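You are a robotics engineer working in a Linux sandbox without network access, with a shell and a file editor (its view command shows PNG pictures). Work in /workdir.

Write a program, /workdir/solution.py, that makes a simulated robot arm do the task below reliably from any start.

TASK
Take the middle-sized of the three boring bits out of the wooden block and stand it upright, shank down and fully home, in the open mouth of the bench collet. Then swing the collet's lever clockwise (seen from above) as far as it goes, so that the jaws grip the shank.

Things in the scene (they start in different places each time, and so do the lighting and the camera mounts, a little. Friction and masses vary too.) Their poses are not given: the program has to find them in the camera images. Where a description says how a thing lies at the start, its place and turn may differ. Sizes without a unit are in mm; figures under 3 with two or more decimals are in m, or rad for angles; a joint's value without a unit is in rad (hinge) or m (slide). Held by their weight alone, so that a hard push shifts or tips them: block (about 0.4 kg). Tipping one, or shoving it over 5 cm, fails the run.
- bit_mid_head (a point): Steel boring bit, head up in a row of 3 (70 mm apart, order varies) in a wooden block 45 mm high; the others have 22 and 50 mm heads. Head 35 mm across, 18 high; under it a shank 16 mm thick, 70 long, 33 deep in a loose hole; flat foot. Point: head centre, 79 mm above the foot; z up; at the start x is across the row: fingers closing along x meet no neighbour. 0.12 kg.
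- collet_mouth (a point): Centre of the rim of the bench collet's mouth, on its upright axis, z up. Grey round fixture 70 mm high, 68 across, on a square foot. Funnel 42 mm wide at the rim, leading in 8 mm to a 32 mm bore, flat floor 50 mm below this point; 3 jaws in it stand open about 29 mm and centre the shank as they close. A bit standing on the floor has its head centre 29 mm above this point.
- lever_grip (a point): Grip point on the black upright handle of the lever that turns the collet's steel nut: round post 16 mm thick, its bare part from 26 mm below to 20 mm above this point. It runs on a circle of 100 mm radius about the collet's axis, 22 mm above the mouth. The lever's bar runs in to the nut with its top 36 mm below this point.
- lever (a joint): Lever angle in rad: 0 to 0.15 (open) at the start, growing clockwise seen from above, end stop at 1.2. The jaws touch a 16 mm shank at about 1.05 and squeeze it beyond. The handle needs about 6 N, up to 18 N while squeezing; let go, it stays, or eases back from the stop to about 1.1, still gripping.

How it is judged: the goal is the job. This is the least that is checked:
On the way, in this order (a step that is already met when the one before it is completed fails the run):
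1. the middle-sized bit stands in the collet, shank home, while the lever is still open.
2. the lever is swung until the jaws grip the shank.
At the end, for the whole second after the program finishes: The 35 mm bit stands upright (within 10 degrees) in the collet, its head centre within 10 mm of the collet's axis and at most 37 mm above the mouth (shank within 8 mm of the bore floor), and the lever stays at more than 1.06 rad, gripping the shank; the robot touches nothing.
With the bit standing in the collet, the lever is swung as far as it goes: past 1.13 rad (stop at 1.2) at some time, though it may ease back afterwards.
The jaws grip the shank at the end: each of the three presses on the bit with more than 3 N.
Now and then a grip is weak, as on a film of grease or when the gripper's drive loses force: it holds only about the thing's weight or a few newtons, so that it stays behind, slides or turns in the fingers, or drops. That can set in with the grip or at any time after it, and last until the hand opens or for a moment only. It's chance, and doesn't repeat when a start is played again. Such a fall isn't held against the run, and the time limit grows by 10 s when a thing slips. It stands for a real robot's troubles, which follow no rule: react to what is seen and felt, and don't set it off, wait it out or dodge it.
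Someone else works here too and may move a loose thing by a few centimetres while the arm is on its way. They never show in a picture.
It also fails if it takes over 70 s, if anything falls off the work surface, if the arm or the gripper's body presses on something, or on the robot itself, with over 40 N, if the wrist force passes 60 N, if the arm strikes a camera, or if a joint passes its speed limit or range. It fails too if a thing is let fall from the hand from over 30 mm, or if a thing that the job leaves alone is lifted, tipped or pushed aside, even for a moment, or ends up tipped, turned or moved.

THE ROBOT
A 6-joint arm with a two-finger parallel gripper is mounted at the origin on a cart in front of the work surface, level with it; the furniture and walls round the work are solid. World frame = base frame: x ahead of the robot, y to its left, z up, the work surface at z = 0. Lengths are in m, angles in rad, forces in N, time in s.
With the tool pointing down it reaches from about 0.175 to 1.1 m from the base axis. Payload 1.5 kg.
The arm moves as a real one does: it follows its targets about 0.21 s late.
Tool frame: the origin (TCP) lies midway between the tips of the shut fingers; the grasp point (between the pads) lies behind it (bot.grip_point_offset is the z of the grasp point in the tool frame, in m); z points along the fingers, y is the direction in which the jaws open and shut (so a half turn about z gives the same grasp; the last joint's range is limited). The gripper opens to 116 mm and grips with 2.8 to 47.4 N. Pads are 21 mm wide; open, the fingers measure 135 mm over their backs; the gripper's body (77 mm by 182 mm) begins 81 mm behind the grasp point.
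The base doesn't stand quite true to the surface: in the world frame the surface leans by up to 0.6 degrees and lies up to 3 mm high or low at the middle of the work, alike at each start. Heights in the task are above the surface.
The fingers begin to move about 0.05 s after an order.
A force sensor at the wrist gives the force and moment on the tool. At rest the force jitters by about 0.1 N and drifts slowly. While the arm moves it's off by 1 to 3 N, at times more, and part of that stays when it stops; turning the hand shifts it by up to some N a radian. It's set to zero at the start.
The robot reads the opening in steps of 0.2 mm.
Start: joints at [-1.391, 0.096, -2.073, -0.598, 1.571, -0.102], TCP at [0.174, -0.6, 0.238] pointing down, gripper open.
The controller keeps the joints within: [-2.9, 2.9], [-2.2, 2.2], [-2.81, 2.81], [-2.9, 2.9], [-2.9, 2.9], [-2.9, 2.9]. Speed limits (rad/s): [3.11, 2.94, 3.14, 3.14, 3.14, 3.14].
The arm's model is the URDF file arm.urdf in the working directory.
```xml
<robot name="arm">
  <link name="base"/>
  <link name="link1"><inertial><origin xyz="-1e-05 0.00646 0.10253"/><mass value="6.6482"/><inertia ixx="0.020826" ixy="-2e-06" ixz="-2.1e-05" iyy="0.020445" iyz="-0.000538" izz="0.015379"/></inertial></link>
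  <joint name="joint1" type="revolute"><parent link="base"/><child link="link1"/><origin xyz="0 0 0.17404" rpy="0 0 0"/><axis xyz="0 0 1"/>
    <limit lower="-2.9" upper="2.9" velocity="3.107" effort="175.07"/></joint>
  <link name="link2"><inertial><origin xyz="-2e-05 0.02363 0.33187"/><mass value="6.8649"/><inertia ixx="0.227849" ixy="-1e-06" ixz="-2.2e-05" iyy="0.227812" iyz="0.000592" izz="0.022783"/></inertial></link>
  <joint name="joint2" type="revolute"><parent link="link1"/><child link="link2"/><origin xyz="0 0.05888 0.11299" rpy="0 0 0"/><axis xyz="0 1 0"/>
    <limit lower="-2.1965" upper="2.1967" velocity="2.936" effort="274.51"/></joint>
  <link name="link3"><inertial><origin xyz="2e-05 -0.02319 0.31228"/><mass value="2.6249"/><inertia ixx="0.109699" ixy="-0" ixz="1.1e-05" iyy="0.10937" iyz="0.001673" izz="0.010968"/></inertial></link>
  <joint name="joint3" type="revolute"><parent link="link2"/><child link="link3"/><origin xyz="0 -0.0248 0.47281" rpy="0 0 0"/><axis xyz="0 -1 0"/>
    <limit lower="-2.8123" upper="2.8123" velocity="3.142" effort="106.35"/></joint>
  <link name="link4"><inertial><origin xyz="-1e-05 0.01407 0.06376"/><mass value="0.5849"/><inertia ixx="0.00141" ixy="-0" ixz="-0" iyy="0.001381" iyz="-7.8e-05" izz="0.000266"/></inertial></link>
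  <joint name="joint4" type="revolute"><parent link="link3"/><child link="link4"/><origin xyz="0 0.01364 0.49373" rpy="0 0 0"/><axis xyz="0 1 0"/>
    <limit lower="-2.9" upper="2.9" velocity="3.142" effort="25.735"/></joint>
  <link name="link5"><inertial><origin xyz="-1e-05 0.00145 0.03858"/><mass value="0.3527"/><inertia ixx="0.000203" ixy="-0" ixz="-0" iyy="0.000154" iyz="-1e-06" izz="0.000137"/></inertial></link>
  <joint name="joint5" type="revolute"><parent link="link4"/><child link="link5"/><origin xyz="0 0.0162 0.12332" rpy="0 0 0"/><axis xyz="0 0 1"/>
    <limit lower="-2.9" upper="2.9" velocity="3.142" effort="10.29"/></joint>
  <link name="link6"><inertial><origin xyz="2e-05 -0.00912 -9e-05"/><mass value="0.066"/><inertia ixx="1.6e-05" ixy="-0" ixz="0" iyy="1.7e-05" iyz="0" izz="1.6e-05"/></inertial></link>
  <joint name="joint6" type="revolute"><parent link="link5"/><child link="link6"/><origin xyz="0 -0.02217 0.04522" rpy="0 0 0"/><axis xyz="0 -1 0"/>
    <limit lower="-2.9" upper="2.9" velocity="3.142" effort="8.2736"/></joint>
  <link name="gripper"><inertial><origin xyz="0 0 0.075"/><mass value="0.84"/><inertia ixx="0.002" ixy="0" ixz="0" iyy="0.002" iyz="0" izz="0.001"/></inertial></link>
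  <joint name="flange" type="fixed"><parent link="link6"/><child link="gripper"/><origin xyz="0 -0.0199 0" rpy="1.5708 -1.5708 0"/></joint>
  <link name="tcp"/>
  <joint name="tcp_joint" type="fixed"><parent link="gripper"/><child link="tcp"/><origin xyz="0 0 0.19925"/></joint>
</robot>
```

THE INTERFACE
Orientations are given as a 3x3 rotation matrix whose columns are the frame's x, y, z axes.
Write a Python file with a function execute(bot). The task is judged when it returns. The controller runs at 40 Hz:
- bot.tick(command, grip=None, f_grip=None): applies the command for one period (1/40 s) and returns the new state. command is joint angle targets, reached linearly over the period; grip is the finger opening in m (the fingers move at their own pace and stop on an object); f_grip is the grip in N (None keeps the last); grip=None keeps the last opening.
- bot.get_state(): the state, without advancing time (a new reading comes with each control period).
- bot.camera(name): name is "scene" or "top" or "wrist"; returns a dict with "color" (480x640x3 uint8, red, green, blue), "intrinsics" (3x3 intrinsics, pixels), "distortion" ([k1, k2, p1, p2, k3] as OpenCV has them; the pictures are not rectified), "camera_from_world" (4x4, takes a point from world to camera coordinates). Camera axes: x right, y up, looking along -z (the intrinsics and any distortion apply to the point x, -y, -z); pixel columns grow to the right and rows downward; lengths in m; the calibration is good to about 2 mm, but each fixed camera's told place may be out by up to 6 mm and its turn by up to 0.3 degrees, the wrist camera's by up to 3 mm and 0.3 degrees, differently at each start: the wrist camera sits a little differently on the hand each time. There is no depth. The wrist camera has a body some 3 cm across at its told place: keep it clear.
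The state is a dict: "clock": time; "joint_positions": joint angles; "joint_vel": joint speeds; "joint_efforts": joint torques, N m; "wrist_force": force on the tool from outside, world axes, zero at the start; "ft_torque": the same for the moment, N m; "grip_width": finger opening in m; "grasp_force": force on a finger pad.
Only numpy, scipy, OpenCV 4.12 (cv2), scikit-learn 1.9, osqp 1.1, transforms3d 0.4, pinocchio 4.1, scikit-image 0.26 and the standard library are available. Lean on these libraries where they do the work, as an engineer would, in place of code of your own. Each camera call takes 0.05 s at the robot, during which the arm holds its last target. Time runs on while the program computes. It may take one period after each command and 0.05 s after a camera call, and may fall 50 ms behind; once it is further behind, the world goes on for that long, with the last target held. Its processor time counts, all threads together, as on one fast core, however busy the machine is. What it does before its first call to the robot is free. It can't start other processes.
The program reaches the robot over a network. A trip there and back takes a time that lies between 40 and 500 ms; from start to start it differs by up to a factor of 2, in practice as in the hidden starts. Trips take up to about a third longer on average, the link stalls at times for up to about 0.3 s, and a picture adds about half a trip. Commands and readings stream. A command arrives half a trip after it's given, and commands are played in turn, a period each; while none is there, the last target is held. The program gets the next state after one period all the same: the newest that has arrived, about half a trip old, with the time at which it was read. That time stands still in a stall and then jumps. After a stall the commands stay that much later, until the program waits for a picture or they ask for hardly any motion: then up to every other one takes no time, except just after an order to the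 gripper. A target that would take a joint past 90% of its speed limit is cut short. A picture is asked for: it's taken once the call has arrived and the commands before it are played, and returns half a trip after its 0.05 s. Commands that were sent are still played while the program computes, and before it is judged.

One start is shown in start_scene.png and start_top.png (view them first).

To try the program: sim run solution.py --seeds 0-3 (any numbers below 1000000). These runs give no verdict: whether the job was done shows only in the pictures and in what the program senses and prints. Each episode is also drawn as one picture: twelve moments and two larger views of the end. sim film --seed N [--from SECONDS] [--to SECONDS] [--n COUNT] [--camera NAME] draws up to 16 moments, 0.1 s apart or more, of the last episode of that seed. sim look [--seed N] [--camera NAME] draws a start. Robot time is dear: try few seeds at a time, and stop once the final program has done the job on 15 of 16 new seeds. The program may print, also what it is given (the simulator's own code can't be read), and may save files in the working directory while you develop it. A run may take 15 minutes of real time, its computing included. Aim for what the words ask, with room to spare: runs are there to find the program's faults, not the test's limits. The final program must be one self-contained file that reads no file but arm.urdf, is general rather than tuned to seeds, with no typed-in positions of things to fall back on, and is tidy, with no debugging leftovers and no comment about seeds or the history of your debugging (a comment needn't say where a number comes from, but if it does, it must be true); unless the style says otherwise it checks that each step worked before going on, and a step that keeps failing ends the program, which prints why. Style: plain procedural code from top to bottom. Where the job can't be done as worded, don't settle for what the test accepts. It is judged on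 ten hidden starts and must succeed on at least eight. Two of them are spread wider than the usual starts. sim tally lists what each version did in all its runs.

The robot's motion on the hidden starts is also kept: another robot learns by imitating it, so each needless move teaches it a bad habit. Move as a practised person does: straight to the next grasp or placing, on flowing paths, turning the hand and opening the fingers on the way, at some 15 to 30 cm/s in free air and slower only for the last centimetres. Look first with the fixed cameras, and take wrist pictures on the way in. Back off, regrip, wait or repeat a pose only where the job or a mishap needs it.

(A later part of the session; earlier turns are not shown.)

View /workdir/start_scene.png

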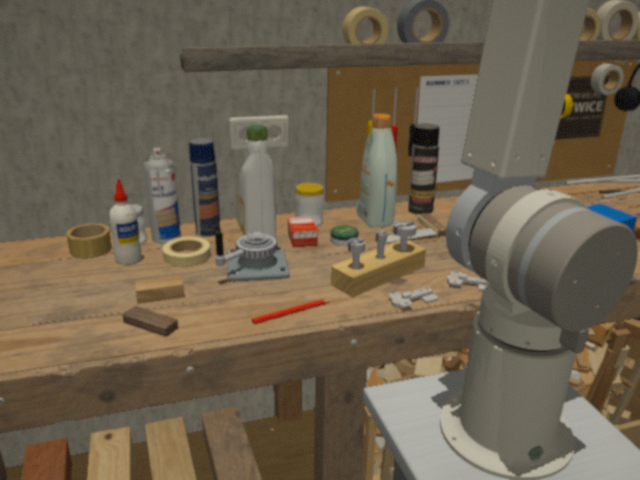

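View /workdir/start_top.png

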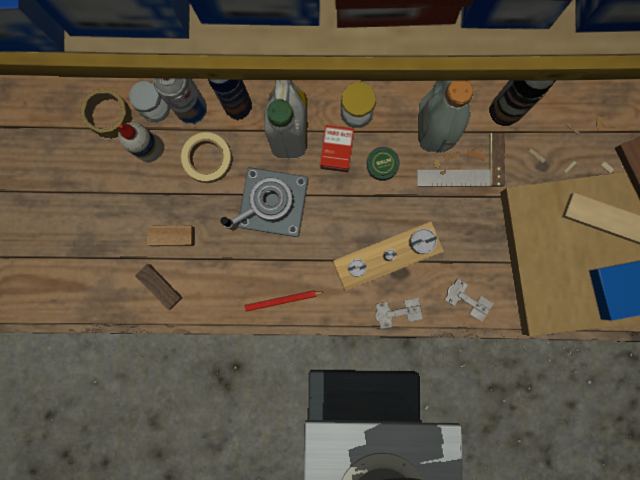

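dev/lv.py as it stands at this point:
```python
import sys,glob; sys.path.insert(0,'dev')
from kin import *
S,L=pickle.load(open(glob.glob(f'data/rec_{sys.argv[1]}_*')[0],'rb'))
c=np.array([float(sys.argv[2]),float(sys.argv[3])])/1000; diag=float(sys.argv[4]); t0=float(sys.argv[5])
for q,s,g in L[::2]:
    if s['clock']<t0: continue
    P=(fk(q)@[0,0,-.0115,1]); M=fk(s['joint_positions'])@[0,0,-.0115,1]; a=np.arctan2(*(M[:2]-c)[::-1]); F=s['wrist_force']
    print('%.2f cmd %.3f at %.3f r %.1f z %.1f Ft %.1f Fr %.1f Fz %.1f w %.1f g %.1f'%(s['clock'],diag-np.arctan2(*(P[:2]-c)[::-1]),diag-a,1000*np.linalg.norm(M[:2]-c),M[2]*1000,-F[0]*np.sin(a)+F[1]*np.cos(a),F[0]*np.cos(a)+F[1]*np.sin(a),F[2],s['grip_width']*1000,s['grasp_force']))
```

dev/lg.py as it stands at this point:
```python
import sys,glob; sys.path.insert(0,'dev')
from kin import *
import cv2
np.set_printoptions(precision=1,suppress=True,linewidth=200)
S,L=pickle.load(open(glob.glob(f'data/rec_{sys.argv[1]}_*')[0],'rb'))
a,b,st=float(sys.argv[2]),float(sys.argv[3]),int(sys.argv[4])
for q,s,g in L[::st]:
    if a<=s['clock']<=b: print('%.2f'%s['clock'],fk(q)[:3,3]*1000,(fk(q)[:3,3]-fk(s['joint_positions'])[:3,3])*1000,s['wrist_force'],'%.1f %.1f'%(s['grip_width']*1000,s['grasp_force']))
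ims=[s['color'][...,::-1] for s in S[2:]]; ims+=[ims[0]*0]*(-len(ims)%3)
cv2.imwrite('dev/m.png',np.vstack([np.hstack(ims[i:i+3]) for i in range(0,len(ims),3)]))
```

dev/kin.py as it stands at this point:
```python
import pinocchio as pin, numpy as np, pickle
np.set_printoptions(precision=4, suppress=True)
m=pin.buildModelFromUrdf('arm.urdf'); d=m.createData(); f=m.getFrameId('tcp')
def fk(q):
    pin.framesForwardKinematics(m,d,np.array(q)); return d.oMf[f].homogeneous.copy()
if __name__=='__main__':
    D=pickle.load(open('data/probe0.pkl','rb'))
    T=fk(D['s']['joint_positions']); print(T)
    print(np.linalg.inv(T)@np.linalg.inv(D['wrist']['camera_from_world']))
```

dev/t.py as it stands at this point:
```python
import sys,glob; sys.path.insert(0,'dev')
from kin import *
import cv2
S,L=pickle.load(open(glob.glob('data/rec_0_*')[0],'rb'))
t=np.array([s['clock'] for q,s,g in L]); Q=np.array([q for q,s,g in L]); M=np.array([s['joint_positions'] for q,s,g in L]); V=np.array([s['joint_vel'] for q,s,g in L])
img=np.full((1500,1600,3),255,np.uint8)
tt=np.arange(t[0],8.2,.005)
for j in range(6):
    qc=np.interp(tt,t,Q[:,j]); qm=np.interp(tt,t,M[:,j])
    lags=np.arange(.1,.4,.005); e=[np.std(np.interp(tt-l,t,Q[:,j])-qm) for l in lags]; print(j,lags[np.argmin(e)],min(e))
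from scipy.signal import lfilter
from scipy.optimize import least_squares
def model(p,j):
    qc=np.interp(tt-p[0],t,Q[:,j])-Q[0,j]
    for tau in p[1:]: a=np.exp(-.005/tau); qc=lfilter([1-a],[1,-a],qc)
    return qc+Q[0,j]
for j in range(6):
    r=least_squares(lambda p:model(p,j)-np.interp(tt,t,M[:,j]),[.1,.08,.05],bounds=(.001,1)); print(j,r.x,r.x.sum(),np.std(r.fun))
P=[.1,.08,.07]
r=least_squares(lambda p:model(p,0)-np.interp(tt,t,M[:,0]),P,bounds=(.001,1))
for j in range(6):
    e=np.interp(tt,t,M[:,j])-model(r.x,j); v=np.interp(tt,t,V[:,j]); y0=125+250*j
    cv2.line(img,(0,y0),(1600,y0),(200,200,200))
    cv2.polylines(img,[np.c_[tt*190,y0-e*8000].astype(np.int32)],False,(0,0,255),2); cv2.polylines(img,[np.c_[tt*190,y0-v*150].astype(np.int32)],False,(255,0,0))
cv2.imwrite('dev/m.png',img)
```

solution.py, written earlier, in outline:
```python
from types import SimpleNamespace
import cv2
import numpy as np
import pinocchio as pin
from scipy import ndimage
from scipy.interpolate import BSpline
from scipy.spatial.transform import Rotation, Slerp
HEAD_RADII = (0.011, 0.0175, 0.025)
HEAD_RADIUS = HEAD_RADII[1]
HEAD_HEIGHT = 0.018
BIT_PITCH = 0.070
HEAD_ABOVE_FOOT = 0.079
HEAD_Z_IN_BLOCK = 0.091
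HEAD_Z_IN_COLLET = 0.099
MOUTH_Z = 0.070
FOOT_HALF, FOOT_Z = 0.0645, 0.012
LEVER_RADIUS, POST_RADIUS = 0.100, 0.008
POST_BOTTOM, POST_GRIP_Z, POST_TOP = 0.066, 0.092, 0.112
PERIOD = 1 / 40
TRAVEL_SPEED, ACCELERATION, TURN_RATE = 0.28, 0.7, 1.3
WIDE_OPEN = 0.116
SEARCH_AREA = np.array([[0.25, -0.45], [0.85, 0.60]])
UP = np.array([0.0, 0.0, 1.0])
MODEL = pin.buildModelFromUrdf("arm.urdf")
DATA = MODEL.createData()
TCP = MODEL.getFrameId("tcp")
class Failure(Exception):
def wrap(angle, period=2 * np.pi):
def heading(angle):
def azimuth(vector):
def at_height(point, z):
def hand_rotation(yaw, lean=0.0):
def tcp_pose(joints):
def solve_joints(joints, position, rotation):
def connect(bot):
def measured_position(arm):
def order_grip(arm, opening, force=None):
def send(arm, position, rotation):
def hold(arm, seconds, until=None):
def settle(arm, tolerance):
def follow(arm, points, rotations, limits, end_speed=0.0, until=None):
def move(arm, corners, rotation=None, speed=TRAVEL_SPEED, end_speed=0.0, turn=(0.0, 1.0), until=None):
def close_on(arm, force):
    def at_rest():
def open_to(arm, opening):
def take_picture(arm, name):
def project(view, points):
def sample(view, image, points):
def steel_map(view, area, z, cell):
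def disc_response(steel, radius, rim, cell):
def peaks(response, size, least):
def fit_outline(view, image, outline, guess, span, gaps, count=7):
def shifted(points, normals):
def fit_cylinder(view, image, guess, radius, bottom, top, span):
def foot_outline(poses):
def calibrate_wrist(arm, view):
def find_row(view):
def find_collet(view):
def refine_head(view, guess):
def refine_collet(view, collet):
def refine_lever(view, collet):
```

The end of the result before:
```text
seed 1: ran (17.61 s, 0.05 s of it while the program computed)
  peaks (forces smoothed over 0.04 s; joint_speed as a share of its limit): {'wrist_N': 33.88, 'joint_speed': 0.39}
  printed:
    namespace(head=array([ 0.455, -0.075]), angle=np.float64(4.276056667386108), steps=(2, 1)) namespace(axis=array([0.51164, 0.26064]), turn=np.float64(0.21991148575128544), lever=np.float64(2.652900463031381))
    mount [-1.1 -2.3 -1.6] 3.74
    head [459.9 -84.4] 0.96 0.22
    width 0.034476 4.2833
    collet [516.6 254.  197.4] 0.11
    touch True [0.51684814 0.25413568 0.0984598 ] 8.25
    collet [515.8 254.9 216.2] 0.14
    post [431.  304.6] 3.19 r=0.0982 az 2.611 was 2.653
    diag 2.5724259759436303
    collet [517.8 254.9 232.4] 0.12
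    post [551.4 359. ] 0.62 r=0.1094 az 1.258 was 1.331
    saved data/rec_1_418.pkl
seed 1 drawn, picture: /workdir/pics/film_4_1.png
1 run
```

```bash
cd /workdir; python3 dev/lv.py 1 515.8 254.9 2.5724 10.7; python3 dev/lg.py 1 7 9 2
```

View /workdir/dev/m.png

```text
10.74 cmd -0.039 at -0.048 r 98.8 z 116.6 Ft -2.9 Fr 0.2 Fz -0.3 w 36.0 g 0.0
10.79 cmd -0.039 at -0.046 r 99.3 z 110.6 Ft -3.6 Fr 1.2 Fz -0.1 w 36.0 g 0.0
10.84 cmd -0.039 at -0.047 r 99.7 z 104.9 Ft -3.0 Fr 1.4 Fz 0.6 w 36.0 g 0.0
10.89 cmd -0.039 at -0.048 r 100.1 z 100.0 Ft -2.8 Fr 0.2 Fz -0.6 w 36.0 g 0.0
10.94 cmd -0.039 at -0.050 r 100.3 z 96.2 Ft -3.4 Fr 0.2 Fz 0.5 w 36.0 g 0.0
10.99 cmd -0.039 at -0.050 r 100.5 z 93.8 Ft -2.3 Fr -0.4 Fz 0.0 w 36.0 g 0.0
11.04 cmd -0.039 at -0.048 r 100.4 z 92.7 Ft -2.2 Fr 0.1 Fz 0.2 w 36.0 g 0.0
11.09 cmd -0.039 at -0.045 r 100.2 z 92.4 Ft -2.3 Fr 0.0 Fz 0.1 w 36.0 g 0.0
11.14 cmd -0.039 at -0.042 r 100.1 z 92.5 Ft -2.7 Fr -0.1 Fz -0.2 w 35.6 g 0.0
11.19 cmd -0.039 at -0.039 r 100.0 z 92.7 Ft -2.6 Fr 0.1 Fz 0.3 w 31.6 g 0.0
11.24 cmd -0.039 at -0.038 r 99.9 z 92.8 Ft -2.7 Fr 0.1 Fz 0.1 w 25.9 g 0.0
11.29 cmd -0.039 at -0.037 r 99.9 z 92.8 Ft -2.6 Fr -0.1 Fz 0.1 w 21.0 g 0.0
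11.34 cmd -0.036 at -0.037 r 99.8 z 92.9 Ft -2.5 Fr 0.0 Fz 0.0 w 19.0 g 0.0
11.39 cmd -0.020 at -0.036 r 99.8 z 92.9 Ft -2.6 Fr -0.3 Fz 0.0 w 18.3 g 0.0
11.44 cmd 0.015 at -0.037 r 99.9 z 92.7 Ft -2.2 Fr -0.3 Fz -0.1 w 18.1 g 0.0
11.49 cmd 0.068 at -0.038 r 100.0 z 92.4 Ft -2.4 Fr -0.3 Fz -0.1 w 18.1 g 0.0
11.54 cmd 0.127 at -0.038 r 100.2 z 91.9 Ft -1.8 Fr -0.0 Fz 0.5 w 18.1 g 0.0
11.59 cmd 0.187 at -0.039 r 100.9 z 91.0 Ft -2.2 Fr 0.7 Fz 0.2 w 17.9 g 0.0
11.64 cmd 0.247 at -0.034 r 101.9 z 89.7 Ft -0.8 Fr -0.1 Fz 0.0 w 17.9 g 0.0
11.69 cmd 0.307 at -0.012 r 102.0 z 89.0 Ft 4.2 Fr 0.6 Fz 5.2 w 18.1 g 2.9
11.74 cmd 0.367 at 0.029 r 101.8 z 89.0 Ft 4.9 Fr 2.8 Fz 6.5 w 18.1 g 3.2
11.79 cmd 0.427 at 0.075 r 101.7 z 88.8 Ft 3.4 Fr 3.5 Fz 6.0 w 18.1 g 3.3
11.84 cmd 0.487 at 0.128 r 101.5 z 88.6 Ft 5.1 Fr 5.0 Fz 6.8 w 18.1 g 3.3
11.89 cmd 0.547 at 0.183 r 101.3 z 88.5 Ft 4.5 Fr 6.7 Fz 7.0 w 18.1 g 3.4
11.94 cmd 0.607 at 0.241 r 101.2 z 88.5 Ft 5.0 Fr 4.2 Fz 5.4 w 18.1 g 3.4
11.99 cmd 0.667 at 0.299 r 101.0 z 88.4 Ft 5.6 Fr 3.6 Fz 4.2 w 18.1 g 3.4
12.04 cmd 0.727 at 0.358 r 100.8 z 88.4 Ft 4.4 Fr 5.4 Fz 4.1 w 18.1 g 3.4
12.09 cmd 0.787 at 0.417 r 100.7 z 88.3 Ft 4.3 Fr 5.5 Fz 1.9 w 18.1 g 3.4
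12.14 cmd 0.847 at 0.476 r 100.6 z 88.3 Ft 4.7 Fr 6.7 Fz 3.4 w 18.1 g 3.4
12.19 cmd 0.899 at 0.535 r 100.6 z 88.3 Ft 6.4 Fr 3.7 Fz 4.6 w 18.1 g 3.2
12.24 cmd 0.935 at 0.594 r 100.7 z 88.3 Ft 5.5 Fr -2.3 Fz 4.5 w 18.1 g 2.8
12.29 cmd 0.952 at 0.650 r 101.0 z 88.2 Ft 5.2 Fr -4.6 Fz 2.2 w 18.1 g 2.7
12.34 cmd 0.959 at 0.703 r 101.3 z 88.1 Ft 4.8 Fr -5.2 Fz 2.3 w 18.1 g 2.7
12.39 cmd 0.965 at 0.755 r 101.4 z 88.0 Ft 5.0 Fr -4.9 Fz 2.8 w 18.1 g 2.7
12.44 cmd 0.971 at 0.799 r 101.4 z 88.0 Ft 5.3 Fr -4.9 Fz 2.8 w 18.1 g 2.6
12.49 cmd 0.977 at 0.832 r 101.4 z 88.0 Ft 6.5 Fr -4.0 Fz 3.4 w 18.1 g 2.6
12.54 cmd 0.983 at 0.855 r 101.5 z 88.0 Ft 6.1 Fr -3.9 Fz 3.5 w 18.1 g 2.6
12.59 cmd 0.989 at 0.871 r 101.4 z 88.0 Ft 5.2 Fr -3.7 Fz 3.2 w 18.1 g 2.5
12.64 cmd 0.995 at 0.882 r 101.4 z 88.0 Ft 5.7 Fr -4.4 Fz 3.5 w 18.1 g 2.5
12.69 cmd 1.001 at 0.891 r 101.4 z 88.0 Ft 6.3 Fr -4.3 Fz 3.7 w 18.1 g 2.5
12.74 cmd 1.007 at 0.898 r 101.4 z 88.0 Ft 6.6 Fr -4.9 Fz 3.7 w 18.1 g 2.5
12.79 cmd 1.013 at 0.905 r 101.3 z 88.1 Ft 6.5 Fr -4.7 Fz 3.3 w 18.1 g 2.5
12.84 cmd 1.019 at 0.912 r 101.3 z 88.0 Ft 5.8 Fr -4.2 Fz 3.3 w 18.1 g 2.5
12.89 cmd 1.025 at 0.918 r 101.3 z 88.1 Ft 5.7 Fr -4.3 Fz 3.0 w 18.1 g 2.5
12.94 cmd 1.031 at 0.924 r 101.3 z 88.1 Ft 5.5 Fr -3.9 Fz 3.3 w 18.1 g 2.5
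12.99 cmd 1.037 at 0.930 r 101.3 z 88.1 Ft 5.7 Fr -4.7 Fz 3.2 w 18.1 g 2.5
13.04 cmd 1.043 at 0.936 r 101.3 z 88.1 Ft 6.3 Fr -4.0 Fz 3.5 w 18.1 g 2.5
13.09 cmd 1.049 at 0.942 r 101.3 z 88.1 Ft 6.1 Fr -3.1 Fz 2.9 w 18.1 g 2.5
13.14 cmd 1.055 at 0.948 r 101.3 z 88.1 Ft 6.1 Fr -3.1 Fz 3.4 w 18.1 g 2.5
13.19 cmd 1.061 at 0.954 r 101.3 z 88.1 Ft 6.5 Fr -3.5 Fz 3.1 w 18.1 g 2.5
13.24 cmd 1.067 at 0.960 r 101.2 z 88.1 Ft 5.8 Fr -3.3 Fz 3.0 w 18.1 g 2.5
13.29 cmd 1.073 at 0.966 r 101.2 z 88.1 Ft 5.9 Fr -2.9 Fz 2.9 w 18.1 g 2.6
13.34 cmd 1.079 at 0.972 r 101.2 z 88.1 Ft 5.8 Fr -3.5 Fz 2.6 w 18.1 g 2.6
13.39 cmd 1.085 at 0.977 r 101.2 z 88.1 Ft 6.5 Fr -2.9 Fz 2.5 w 18.1 g 2.6
13.44 cmd 1.091 at 0.983 r 101.2 z 88.1 Ft 6.9 Fr -3.6 Fz 2.7 w 18.1 g 2.6
13.49 cmd 1.097 at 0.989 r 101.2 z 88.1 Ft 6.9 Fr -3.2 Fz 2.9 w 18.1 g 2.6
13.54 cmd 1.103 at 0.995 r 101.2 z 88.1 Ft 6.6 Fr -2.9 Fz 2.9 w 18.1 g 2.6
13.59 cmd 1.108 at 1.001 r 101.2 z 88.1 Ft 7.0 Fr -3.3 Fz 2.7 w 18.1 g 2.7
13.64 cmd 1.114 at 1.007 r 101.2 z 88.1 Ft 6.9 Fr -2.8 Fz 2.9 w 18.1 g 2.9
13.69 cmd 1.120 at 1.012 r 101.2 z 88.1 Ft 7.2 Fr -3.1 Fz 3.2 w 18.1 g 3.1
13.74 cmd 1.126 at 1.017 r 101.1 z 88.1 Ft 7.5 Fr -3.0 Fz 4.2 w 18.1 g 3.3
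13.79 cmd 1.132 at 1.023 r 101.1 z 88.1 Ft 7.9 Fr -3.0 Fz 4.1 w 18.1 g 3.5
13.84 cmd 1.138 at 1.028 r 101.1 z 88.1 Ft 8.4 Fr -2.8 Fz 4.0 w 18.1 g 3.6
13.89 cmd 1.144 at 1.033 r 101.1 z 88.1 Ft 9.0 Fr -3.3 Fz 4.7 w 18.1 g 3.8
13.94 cmd 1.150 at 1.039 r 101.1 z 88.1 Ft 9.6 Fr -2.6 Fz 5.1 w 18.1 g 4.0
13.99 cmd 1.156 at 1.044 r 101.1 z 88.1 Ft 9.5 Fr -3.2 Fz 5.9 w 18.1 g 4.2
14.04 cmd 1.162 at 1.049 r 101.1 z 88.1 Ft 10.1 Fr -3.7 Fz 6.6 w 18.1 g 4.4
14.09 cmd 1.168 at 1.055 r 101.1 z 88.1 Ft 10.5 Fr -3.3 Fz 6.9 w 18.1 g 4.6
14.14 cmd 1.174 at 1.060 r 101.1 z 88.1 Ft 11.0 Fr -3.4 Fz 7.2 w 18.1 g 4.8
14.19 cmd 1.180 at 1.065 r 101.1 z 88.1 Ft 10.7 Fr -4.0 Fz 8.3 w 18.1 g 5.0
14.24 cmd 1.186 at 1.070 r 101.1 z 88.1 Ft 11.9 Fr -3.8 Fz 8.5 w 18.1 g 5.2
14.29 cmd 1.192 at 1.076 r 101.1 z 88.1 Ft 12.5 Fr -3.7 Fz 8.6 w 18.1 g 5.3
14.34 cmd 1.198 at 1.081 r 101.1 z 88.1 Ft 13.1 Fr -4.1 Fz 9.0 w 18.1 g 5.5
14.39 cmd 1.204 at 1.086 r 101.0 z 88.1 Ft 13.3 Fr -4.3 Fz 9.3 w 18.1 g 5.7
14.44 cmd 1.210 at 1.091 r 101.0 z 88.1 Ft 13.9 Fr -4.0 Fz 8.9 w 18.1 g 5.9
14.49 cmd 1.216 at 1.096 r 101.0 z 88.1 Ft 14.2 Fr -4.0 Fz 9.4 w 18.1 g 6.1
14.54 cmd 1.222 at 1.102 r 101.0 z 88.1 Ft 14.5 Fr -4.2 Fz 10.2 w 18.1 g 6.3
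14.59 cmd 1.228 at 1.107 r 101.0 z 88.1 Ft 14.9 Fr -4.5 Fz 10.3 w 18.1 g 6.5
14.64 cmd 1.234 at 1.112 r 101.0 z 88.1 Ft 15.2 Fr -4.5 Fz 11.3 w 18.1 g 6.7
14.69 cmd 1.240 at 1.117 r 101.0 z 88.1 Ft 15.5 Fr -5.0 Fz 11.4 w 18.1 g 6.9
14.74 cmd 1.246 at 1.122 r 101.0 z 88.1 Ft 16.1 Fr -5.3 Fz 12.1 w 18.1 g 7.1
14.79 cmd 1.252 at 1.127 r 101.0 z 88.1 Ft 16.1 Fr -5.5 Fz 12.3 w 18.1 g 7.3
14.84 cmd 1.256 at 1.133 r 101.0 z 88.1 Ft 16.9 Fr -5.1 Fz 13.0 w 18.1 g 7.5
14.89 cmd 1.259 at 1.138 r 101.0 z 88.1 Ft 17.1 Fr -5.7 Fz 13.2 w 18.1 g 7.7
14.94 cmd 1.261 at 1.143 r 101.0 z 88.1 Ft 18.2 Fr -6.0 Fz 13.2 w 18.1 g 7.9
14.99 cmd 1.261 at 1.148 r 101.0 z 88.0 Ft 18.2 Fr -6.0 Fz 14.1 w 18.1 g 8.1
15.04 cmd 1.261 at 1.149 r 101.0 z 88.0 Ft 22.9 Fr -8.1 Fz 19.4 w 18.1 g 10.3
15.09 cmd 1.261 at 1.149 r 101.0 z 87.9 Ft 25.0 Fr -9.3 Fz 21.5 w 18.3 g 11.3
15.14 cmd 1.261 at 1.150 r 100.9 z 87.9 Ft 25.4 Fr -9.4 Fz 21.7 w 18.3 g 11.5
15.19 cmd 1.261 at 1.150 r 100.9 z 87.9 Ft 25.7 Fr -9.5 Fz 21.5 w 18.3 g 11.6
15.24 cmd 1.261 at 1.150 r 100.9 z 87.9 Ft 25.8 Fr -9.4 Fz 21.6 w 18.3 g 11.6
15.29 cmd 1.261 at 1.150 r 100.9 z 87.9 Ft 26.0 Fr -9.4 Fz 21.6 w 18.3 g 11.7
15.34 cmd 1.261 at 1.150 r 100.9 z 87.9 Ft 26.0 Fr -9.5 Fz 21.6 w 18.3 g 11.7
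15.39 cmd 1.261 at 1.150 r 100.9 z 87.9 Ft 26.0 Fr -9.5 Fz 21.8 w 18.3 g 11.7
15.44 cmd 1.261 at 1.151 r 100.8 z 87.9 Ft 19.2 Fr -8.8 Fz 17.8 w 18.8 g 8.3
15.49 cmd 1.261 at 1.160 r 100.6 z 88.0 Ft 6.5 Fr -4.5 Fz 2.7 w 22.8 g 2.4
15.54 cmd 1.261 at 1.169 r 100.4 z 87.9 Ft 5.0 Fr -3.5 Fz 1.0 w 28.5 g 1.7
15.59 cmd 1.261 at 1.175 r 100.3 z 87.9 Ft 3.3 Fr -2.0 Fz -0.4 w 34.7 g 0.7
15.64 cmd 1.261 at 1.184 r 100.3 z 88.1 Ft 3.1 Fr -1.5 Fz -1.5 w 38.0 g 0.5
15.69 cmd 1.261 at 1.192 r 100.3 z 88.4 Ft 8.0 Fr -1.2 Fz -6.2 w 39.3 g 3.3
15.74 cmd 1.261 at 1.195 r 100.1 z 88.4 Ft 9.7 Fr 3.5 Fz -6.6 w 39.8 g 4.2
15.79 cmd 1.261 at 1.195 r 100.1 z 88.4 Ft 8.6 Fr 4.7 Fz -6.6 w 40.0 g 3.7
15.84 cmd 1.261 at 1.195 r 100.0 z 88.5 Ft 7.7 Fr 3.7 Fz -5.5 w 40.0 g 3.2
15.89 cmd 1.261 at 1.194 r 99.5 z 89.6 Ft 5.4 Fr 0.4 Fz -5.2 w 40.0 g 1.9
15.94 cmd 1.261 at 1.193 r 99.0 z 92.7 Ft 4.4 Fr -0.3 Fz -5.1 w 40.0 g 2.0
15.99 cmd 1.261 at 1.193 r 98.5 z 98.0 Ft 7.2 Fr -0.7 Fz -7.2 w 40.0 g 2.9
16.04 cmd 1.261 at 1.194 r 98.2 z 105.3 Ft 8.7 Fr -0.8 Fz -9.2 w 40.0 g 3.7
16.09 cmd 1.261 at 1.196 r 98.2 z 113.4 Ft 10.6 Fr -1.9 Fz -9.4 w 40.0 g 4.1
16.14 cmd 1.261 at 1.208 r 98.4 z 121.9 Ft 2.8 Fr -1.9 Fz -1.2 w 40.0 g 0.0
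7.00 [514.6 256.7 147.4] [  4.6  -0.9 -16.7] [-2.4 -0.5 -1.2] 34.5 20.0
7.05 [515.1 256.  141.6] [  4.1  -2.1 -21.4] [-1.6 -0.7 -1.2] 34.5 20.0
7.10 [515.6 255.4 135.9] [  3.2  -3.1 -25.6] [-2.7 -0.2 -0.4] 34.5 20.0
7.15 [515.9 255.  130. ] [  2.1  -4.1 -28.7] [-2.6  0.8 -0.5] 34.5 20.0
7.20 [516.1 254.7 124.2] [  0.9  -5.  -30.9] [-3.  -0.1 -1.4] 34.5 20.0
7.25 [516.3 254.4 118.4] [ -0.4  -5.7 -32.4] [-2.3 -0.7 -1.3] 34.5 20.0
7.30 [516.4 254.3 112.6] [ -1.7  -5.8 -33.3] [-2.  -1.6 -1.3] 34.5 20.0
7.35 [516.5 254.1 106.8] [ -2.2  -5.3 -33.3] [-3.3 -1.  -0.3] 34.5 20.0
7.40 [516.6 254.1 101.1] [ -1.9  -4.3 -32.3] [-2.4 -1.5 -0.9] 34.5 20.0
7.45 [516.6 254.   96.8] [ -1.2  -3.2 -29.7] [-1.6 -0.5  0.3] 34.5 20.0
7.50 [516.6 254.   94.2] [ -0.6  -2.2 -25.7] [-2.1 -1.3 -0.1] 34.5 20.0
7.55 [516.6 254.   93.1] [ -0.3  -1.5 -20.4] [-2.8 -1.6 -1.2] 34.5 20.0
7.60 [516.6 254.   92.4] [ -0.   -0.9 -15.3] [-2.3 -0.6 -1.8] 34.5 20.0
7.65 [516.6 254.   91.6] [  0.2  -0.5 -11. ] [-2.5 -1.5 -1.2] 34.5 20.0
7.70 [516.6 254.   90.9] [ 0.4 -0.2 -7.7] [-2.4 -1.1 -1.3] 34.5 20.0
7.75 [516.6 254.   90.2] [ 0.5 -0.  -5.7] [-2.5 -1.4 -0.7] 34.5 20.0
7.80 [516.6 254.   89.4] [ 0.3  0.  -4.8] [-2.6 -0.8 -0.5] 34.5 20.0
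7.85 [516.6 254.   88.7] [ 0.1 -0.  -4.5] [-2.6 -0.1 -1.3] 34.5 20.0
7.90 [516.6 254.   87.9] [-0.2 -0.1 -4.6] [-2.2 -0.6 -1. ] 34.5 20.0
7.95 [516.6 254.   87.2] [-0.4 -0.2 -4.7] [-1.7 -0.5 -0.8] 34.5 20.0
8.00 [516.6 254.   86.5] [-0.5 -0.2 -4.8] [-2.2 -0.5 -0.7] 34.5 20.0
8.05 [516.6 254.   85.7] [-0.4 -0.2 -4.7] [-2.5 -0.2 -1.3] 34.5 20.0
8.10 [516.6 254.   85. ] [-0.4 -0.2 -4.6] [-2.5 -0.4 -0.7] 34.5 20.0
8.15 [516.6 254.   84.2] [-0.3 -0.1 -4.4] [-1.9 -0.9 -0.9] 34.5 20.0
8.20 [516.6 254.   83.5] [-0.2 -0.1 -4.3] [-2.   0.1 -1.3] 34.5 20.0
8.25 [516.6 254.   82.7] [-0.2 -0.1 -4.2] [-4.4 -0.7  6.6] 34.5 20.0
8.30 [516.8 254.1  87. ] [-0.8 -0.3  0. ] [-5.3 -0.  10.8] 34.5 20.0
8.35 [516.8 254.1  87. ] [-1.4 -0.6  0.1] [-6.6 -0.5 16.1] 34.5 20.0
8.40 [516.8 254.1  87. ] [-1.1 -0.4  0.8] [-3.2 -0.7 -1.4] 36.7 0.0
8.45 [516.8 254.1  87. ] [-1.1 -0.4  0.9] [-2.5 -0.6 -0.7] 41.8 0.0
8.50 [516.8 254.1  87.5] [-1.1 -0.4  1.4] [-2.3 -0.6 -0.3] 47.7 0.0
8.55 [516.8 254.1  89. ] [-0.9 -0.3  3.1] [-2.5 -0.3 -0. ] 52.4 0.0
8.60 [516.7 254.2  92.4] [-0.4 -0.   6.9] [-2.5 -0.  -0.3] 54.1 0.0
8.65 [516.3 254.4  97.6] [-0.4  0.3 12.5] [-2.4 -0.4  0.1] 54.6 0.0
8.70 [515.3 254.9 104.5] [-0.9  1.1 19.6] [-2.2 -0.6 -0.6] 54.8 0.0
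8.75 [513.1 256.  112.8] [-2.4  2.4 27.5] [-1.8 -0.5 -0.5] 55.0 0.0
8.80 [509.6 257.9 120.9] [-5.3  4.5 33.6] [-1.8 -0.8 -0.7] 55.0 0.0
8.85 [505.8 259.9 126.7] [-8.5  6.7 35.8] [-1.8 -1.4 -0.5] 55.0 0.0
8.90 [502.3 261.7 130.6] [-11.4   8.7  34.3] [-2.9 -1.2 -2.1] 55.0 0.0
8.95 [499.2 263.3 133.4] [-13.9  10.5  30. ] [-2.7 -0.8 -1.1] 55.0 0.0
9.00 [496.2 264.9 135.5] [-16.1  11.3  24.2] [-2.2 -1.5 -1. ] 55.0 0.0
```

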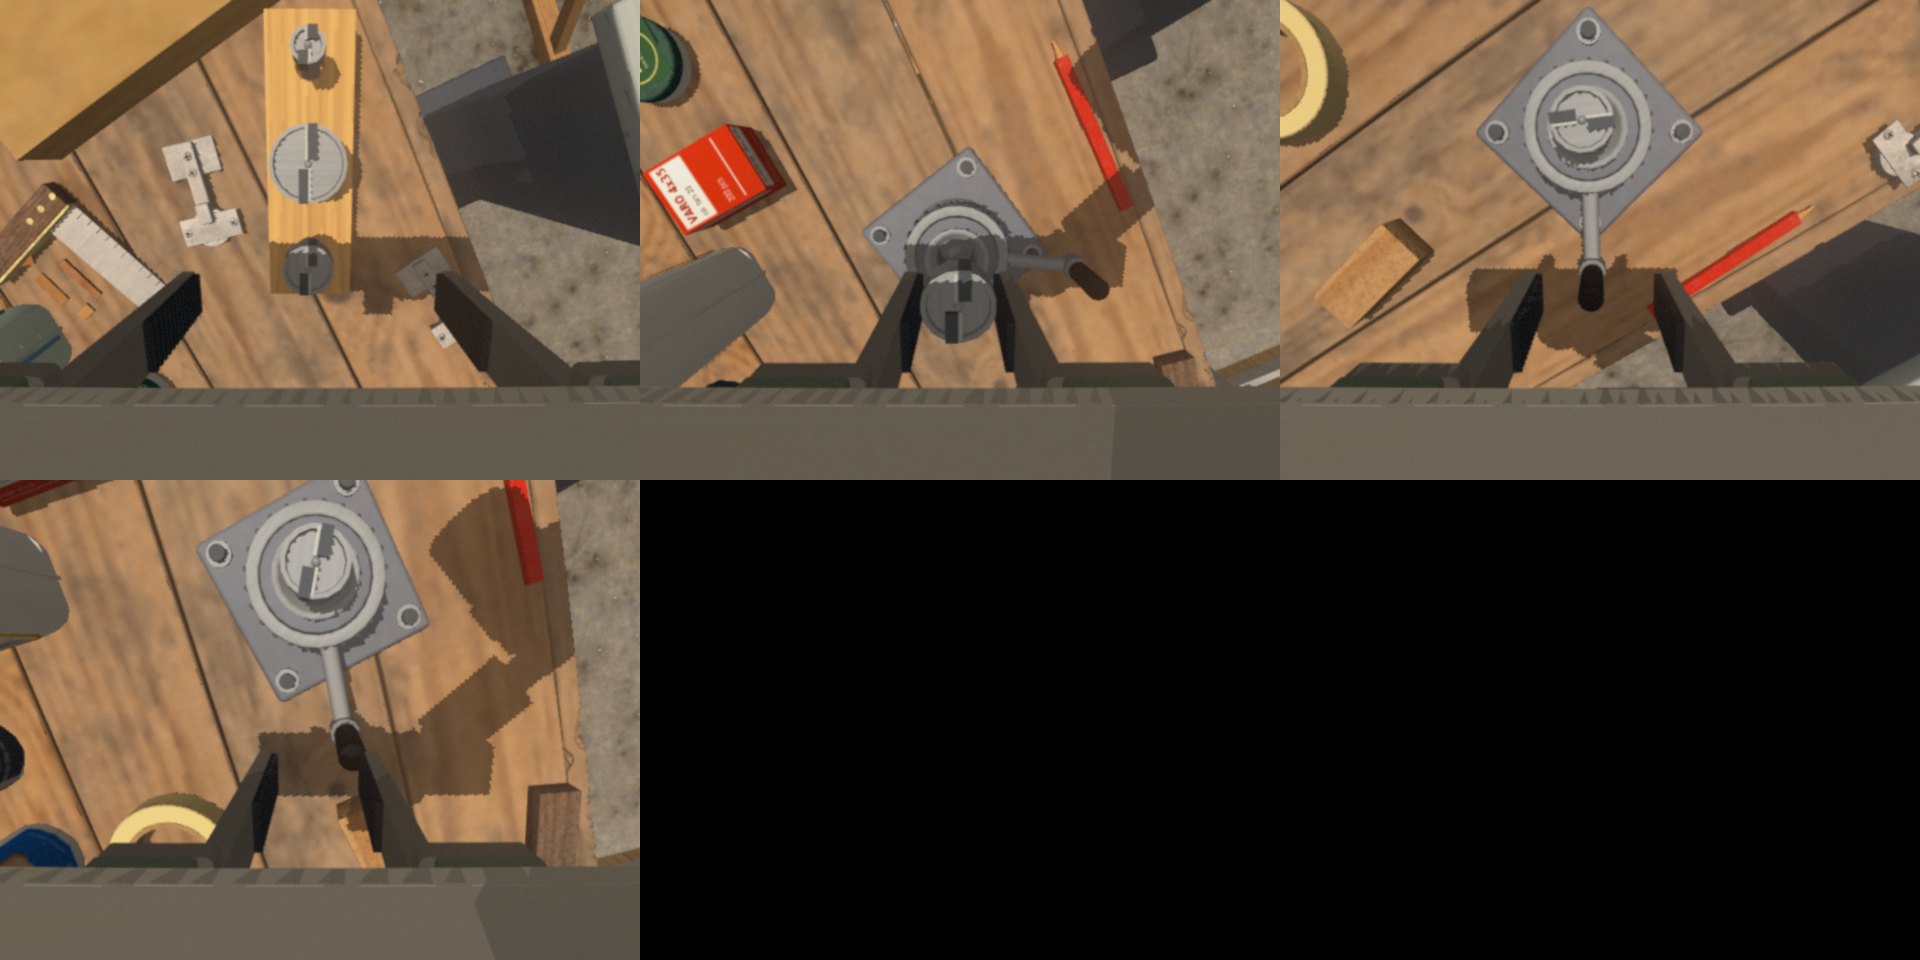

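```bash
cd /workdir; cat > dev/t.py <<'E'
import sys,glob; sys.path.insert(0,'dev'); sys.path.insert(0,'.')
from kin import *
import solution as so
S,L=pickle.load(open(glob.glob('data/rec_1_*')[0],'rb'))
for q,s,g in L[::40]: print(q, np.degrees(np.arctan2(fk(q)[1,0],fk(q)[0,0])))
q=L[-1][0]
for c in [(.41,.34),(.41,.1),(.6,.34),(.6,.1),(.38,.38)]:
  for az in (120,150,105):
    a=np.radians(az)-1.25; p=np.r_[c+.1*so.heading(a)[:2],.08]
    try: print(c,az,so.solve_joints(q,p,so.hand_rotation(a+np.pi)))
    except Exception as e: print(c,az,e)
i0=[i for i,(q,s,g) in enumerate(L) if s['clock']>11.3][0]; i1=[i for i,(q,s,g) in enumerate(L) if s['clock']>15.3][0]
for a,b in [(i0,i1)]+[tuple([i for i,(q,s,g) in enumerate(L) if s['clock']>t][0] for t in (8.1,8.32))]:
    F=L[b][1]['wrist_force']-L[a][1]['wrist_force']; M=L[b][1]['ft_torque']-L[a][1]['ft_torque']; print(F,M,np.cross(F,M)/(F@F), 'dz',M[1]/F[0],-M[0]/F[1])
print([ (round(s['clock'],1),s['ft_torque']) for q,s,g in L[150:340:12]])
E
python3 dev/t.py
```

```text
[-1.3902  0.0942 -2.0759 -0.5977  1.5708 -0.1011] -73.85906354103311
[-1.085  -0.2012 -2.3653 -0.5925  1.5712  0.5184] -91.87139355613344
[-0.5025 -0.2606 -2.4945 -0.6632  1.5708  1.5046] -114.99999999999997
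[-0.3186  0.1192 -2.5185 -1.0669  1.5708  1.6886] -114.99999999999997
[-0.3186  0.0957 -2.5162 -1.0411  1.5708  1.6885] -114.99999999999994
[-0.2003 -0.183  -2.4394 -0.6856  1.5708  1.8068] -114.99999999999994
[ 0.3297  0.0597 -2.2563 -0.7452  1.5708  2.3368] -114.99999999999994
[ 0.3457  0.2715 -2.2749 -0.9756  1.5708  2.3529] -114.99999999999991
[ 0.346   0.2716 -2.2746 -0.9754  1.5708  2.3531] -114.99999999999997
[ 0.4267  0.0987 -2.3256 -0.8535  1.5708  1.3839] -54.841495785747476
[ 0.4966  0.2224 -2.3875 -1.0391  1.5708  1.0267] -30.373276837743457
[ 0.5206  0.2853 -2.2986 -1.0131  1.5708  1.4573] -53.66740940091266
[ 0.5     0.3741 -2.1598 -0.9631  1.5708  2.076 ] -90.29816999651226
[ 0.4898  0.3878 -2.1375 -0.9545  1.5708  2.1857] -97.16548420301469
[ 0.4782  0.4004 -2.117  -0.9466  1.5708  2.2939] -104.03279840951718
[ 0.4767  0.3754 -2.112  -0.9165  1.5708  2.3068] -104.86028435863493
(0.41, 0.34) 120 the arm cannot reach [0.476 0.415 0.08 ]
(0.41, 0.34) 150 [ 0.6901  0.3566 -2.1895 -0.9754  1.5708  2.4637]
(0.41, 0.34) 105 the arm cannot reach [0.494 0.395 0.08 ]
(0.41, 0.1) 120 [ 0.2253  0.1948 -2.4314 -1.0553  1.5708  2.5225]
(0.41, 0.1) 150 [ 0.2959  0.1384 -2.5062 -1.0738  1.5708  2.0695]
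(0.41, 0.1) 105 [ 0.1805  0.2105 -2.4096 -1.0492  1.5708  2.7395]
(0.6, 0.34) 120 [ 0.4752  0.607  -1.7635 -0.7997  1.5708  2.7724]
(0.6, 0.34) 150 [ 0.5306  0.5685 -1.8317 -0.8294  1.5708  2.3042]
(0.6, 0.34) 105 the arm cannot reach [0.684 0.395 0.08 ]
(0.6, 0.1) 120 [ 0.1635  0.4657 -2.0097 -0.9046  1.5708  2.4607]
(0.6, 0.1) 150 [ 0.2106  0.4107 -2.1018 -0.9417  1.5708  1.9842]
(0.6, 0.1) 105 [ 0.1317  0.483  -1.9803 -0.8925  1.5708  2.6907]
(0.38, 0.38) 120 the arm cannot reach [0.446 0.455 0.08 ]
(0.38, 0.38) 150 [ 0.7711  0.3705 -2.1673 -0.967   1.5708  2.5446]
(0.38, 0.38) 105 the arm cannot reach [0.464 0.435 0.08 ]
[-28.3311  -7.7169  21.4325] [-1.0098  5.3959  0.0151] [-0.0876 -0.0161 -0.1216] dz -0.19045757905718969 -0.13085370831640786
[-4.228   0.2939 14.0706] [0.05   0.9516 0.0068] [-0.062   0.0034 -0.0187] dz -0.22507360558360576 -0.17019569674703022
[(4.2, array([ 0.03  ,  0.0476, -0.0245])), (4.5, array([ 0.277 ,  0.5712, -0.0216])), (4.8, array([-0.0741, -0.1983, -0.0151])), (5.1, array([ 0.0004,  0.0075, -0.0267])), (5.4, array([-0.0903,  0.0269, -0.0219])), (5.7, array([-0.0371,  0.0283, -0.017 ])), (6.0, array([ 0.0014,  0.0077, -0.0101])), (6.3, array([-0.0043,  0.017 , -0.0181])), (6.6, array([ 0.0489, -0.0033, -0.0194])), (7.0, array([-0.0182,  0.0121, -0.0151])), (7.3, array([ 0.0182, -0.0141, -0.0228])), (7.7, array([-0.0046,  0.0206, -0.0151])), (8.0, array([-0.0014,  0.0187, -0.0194])), (8.2, array([-0.0112,  0.3581, -0.0203])), (8.6, array([-0.0017,  0.026 , -0.0209])), (8.8, array([ 0.0001,  0.0134, -0.0173]))]
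```

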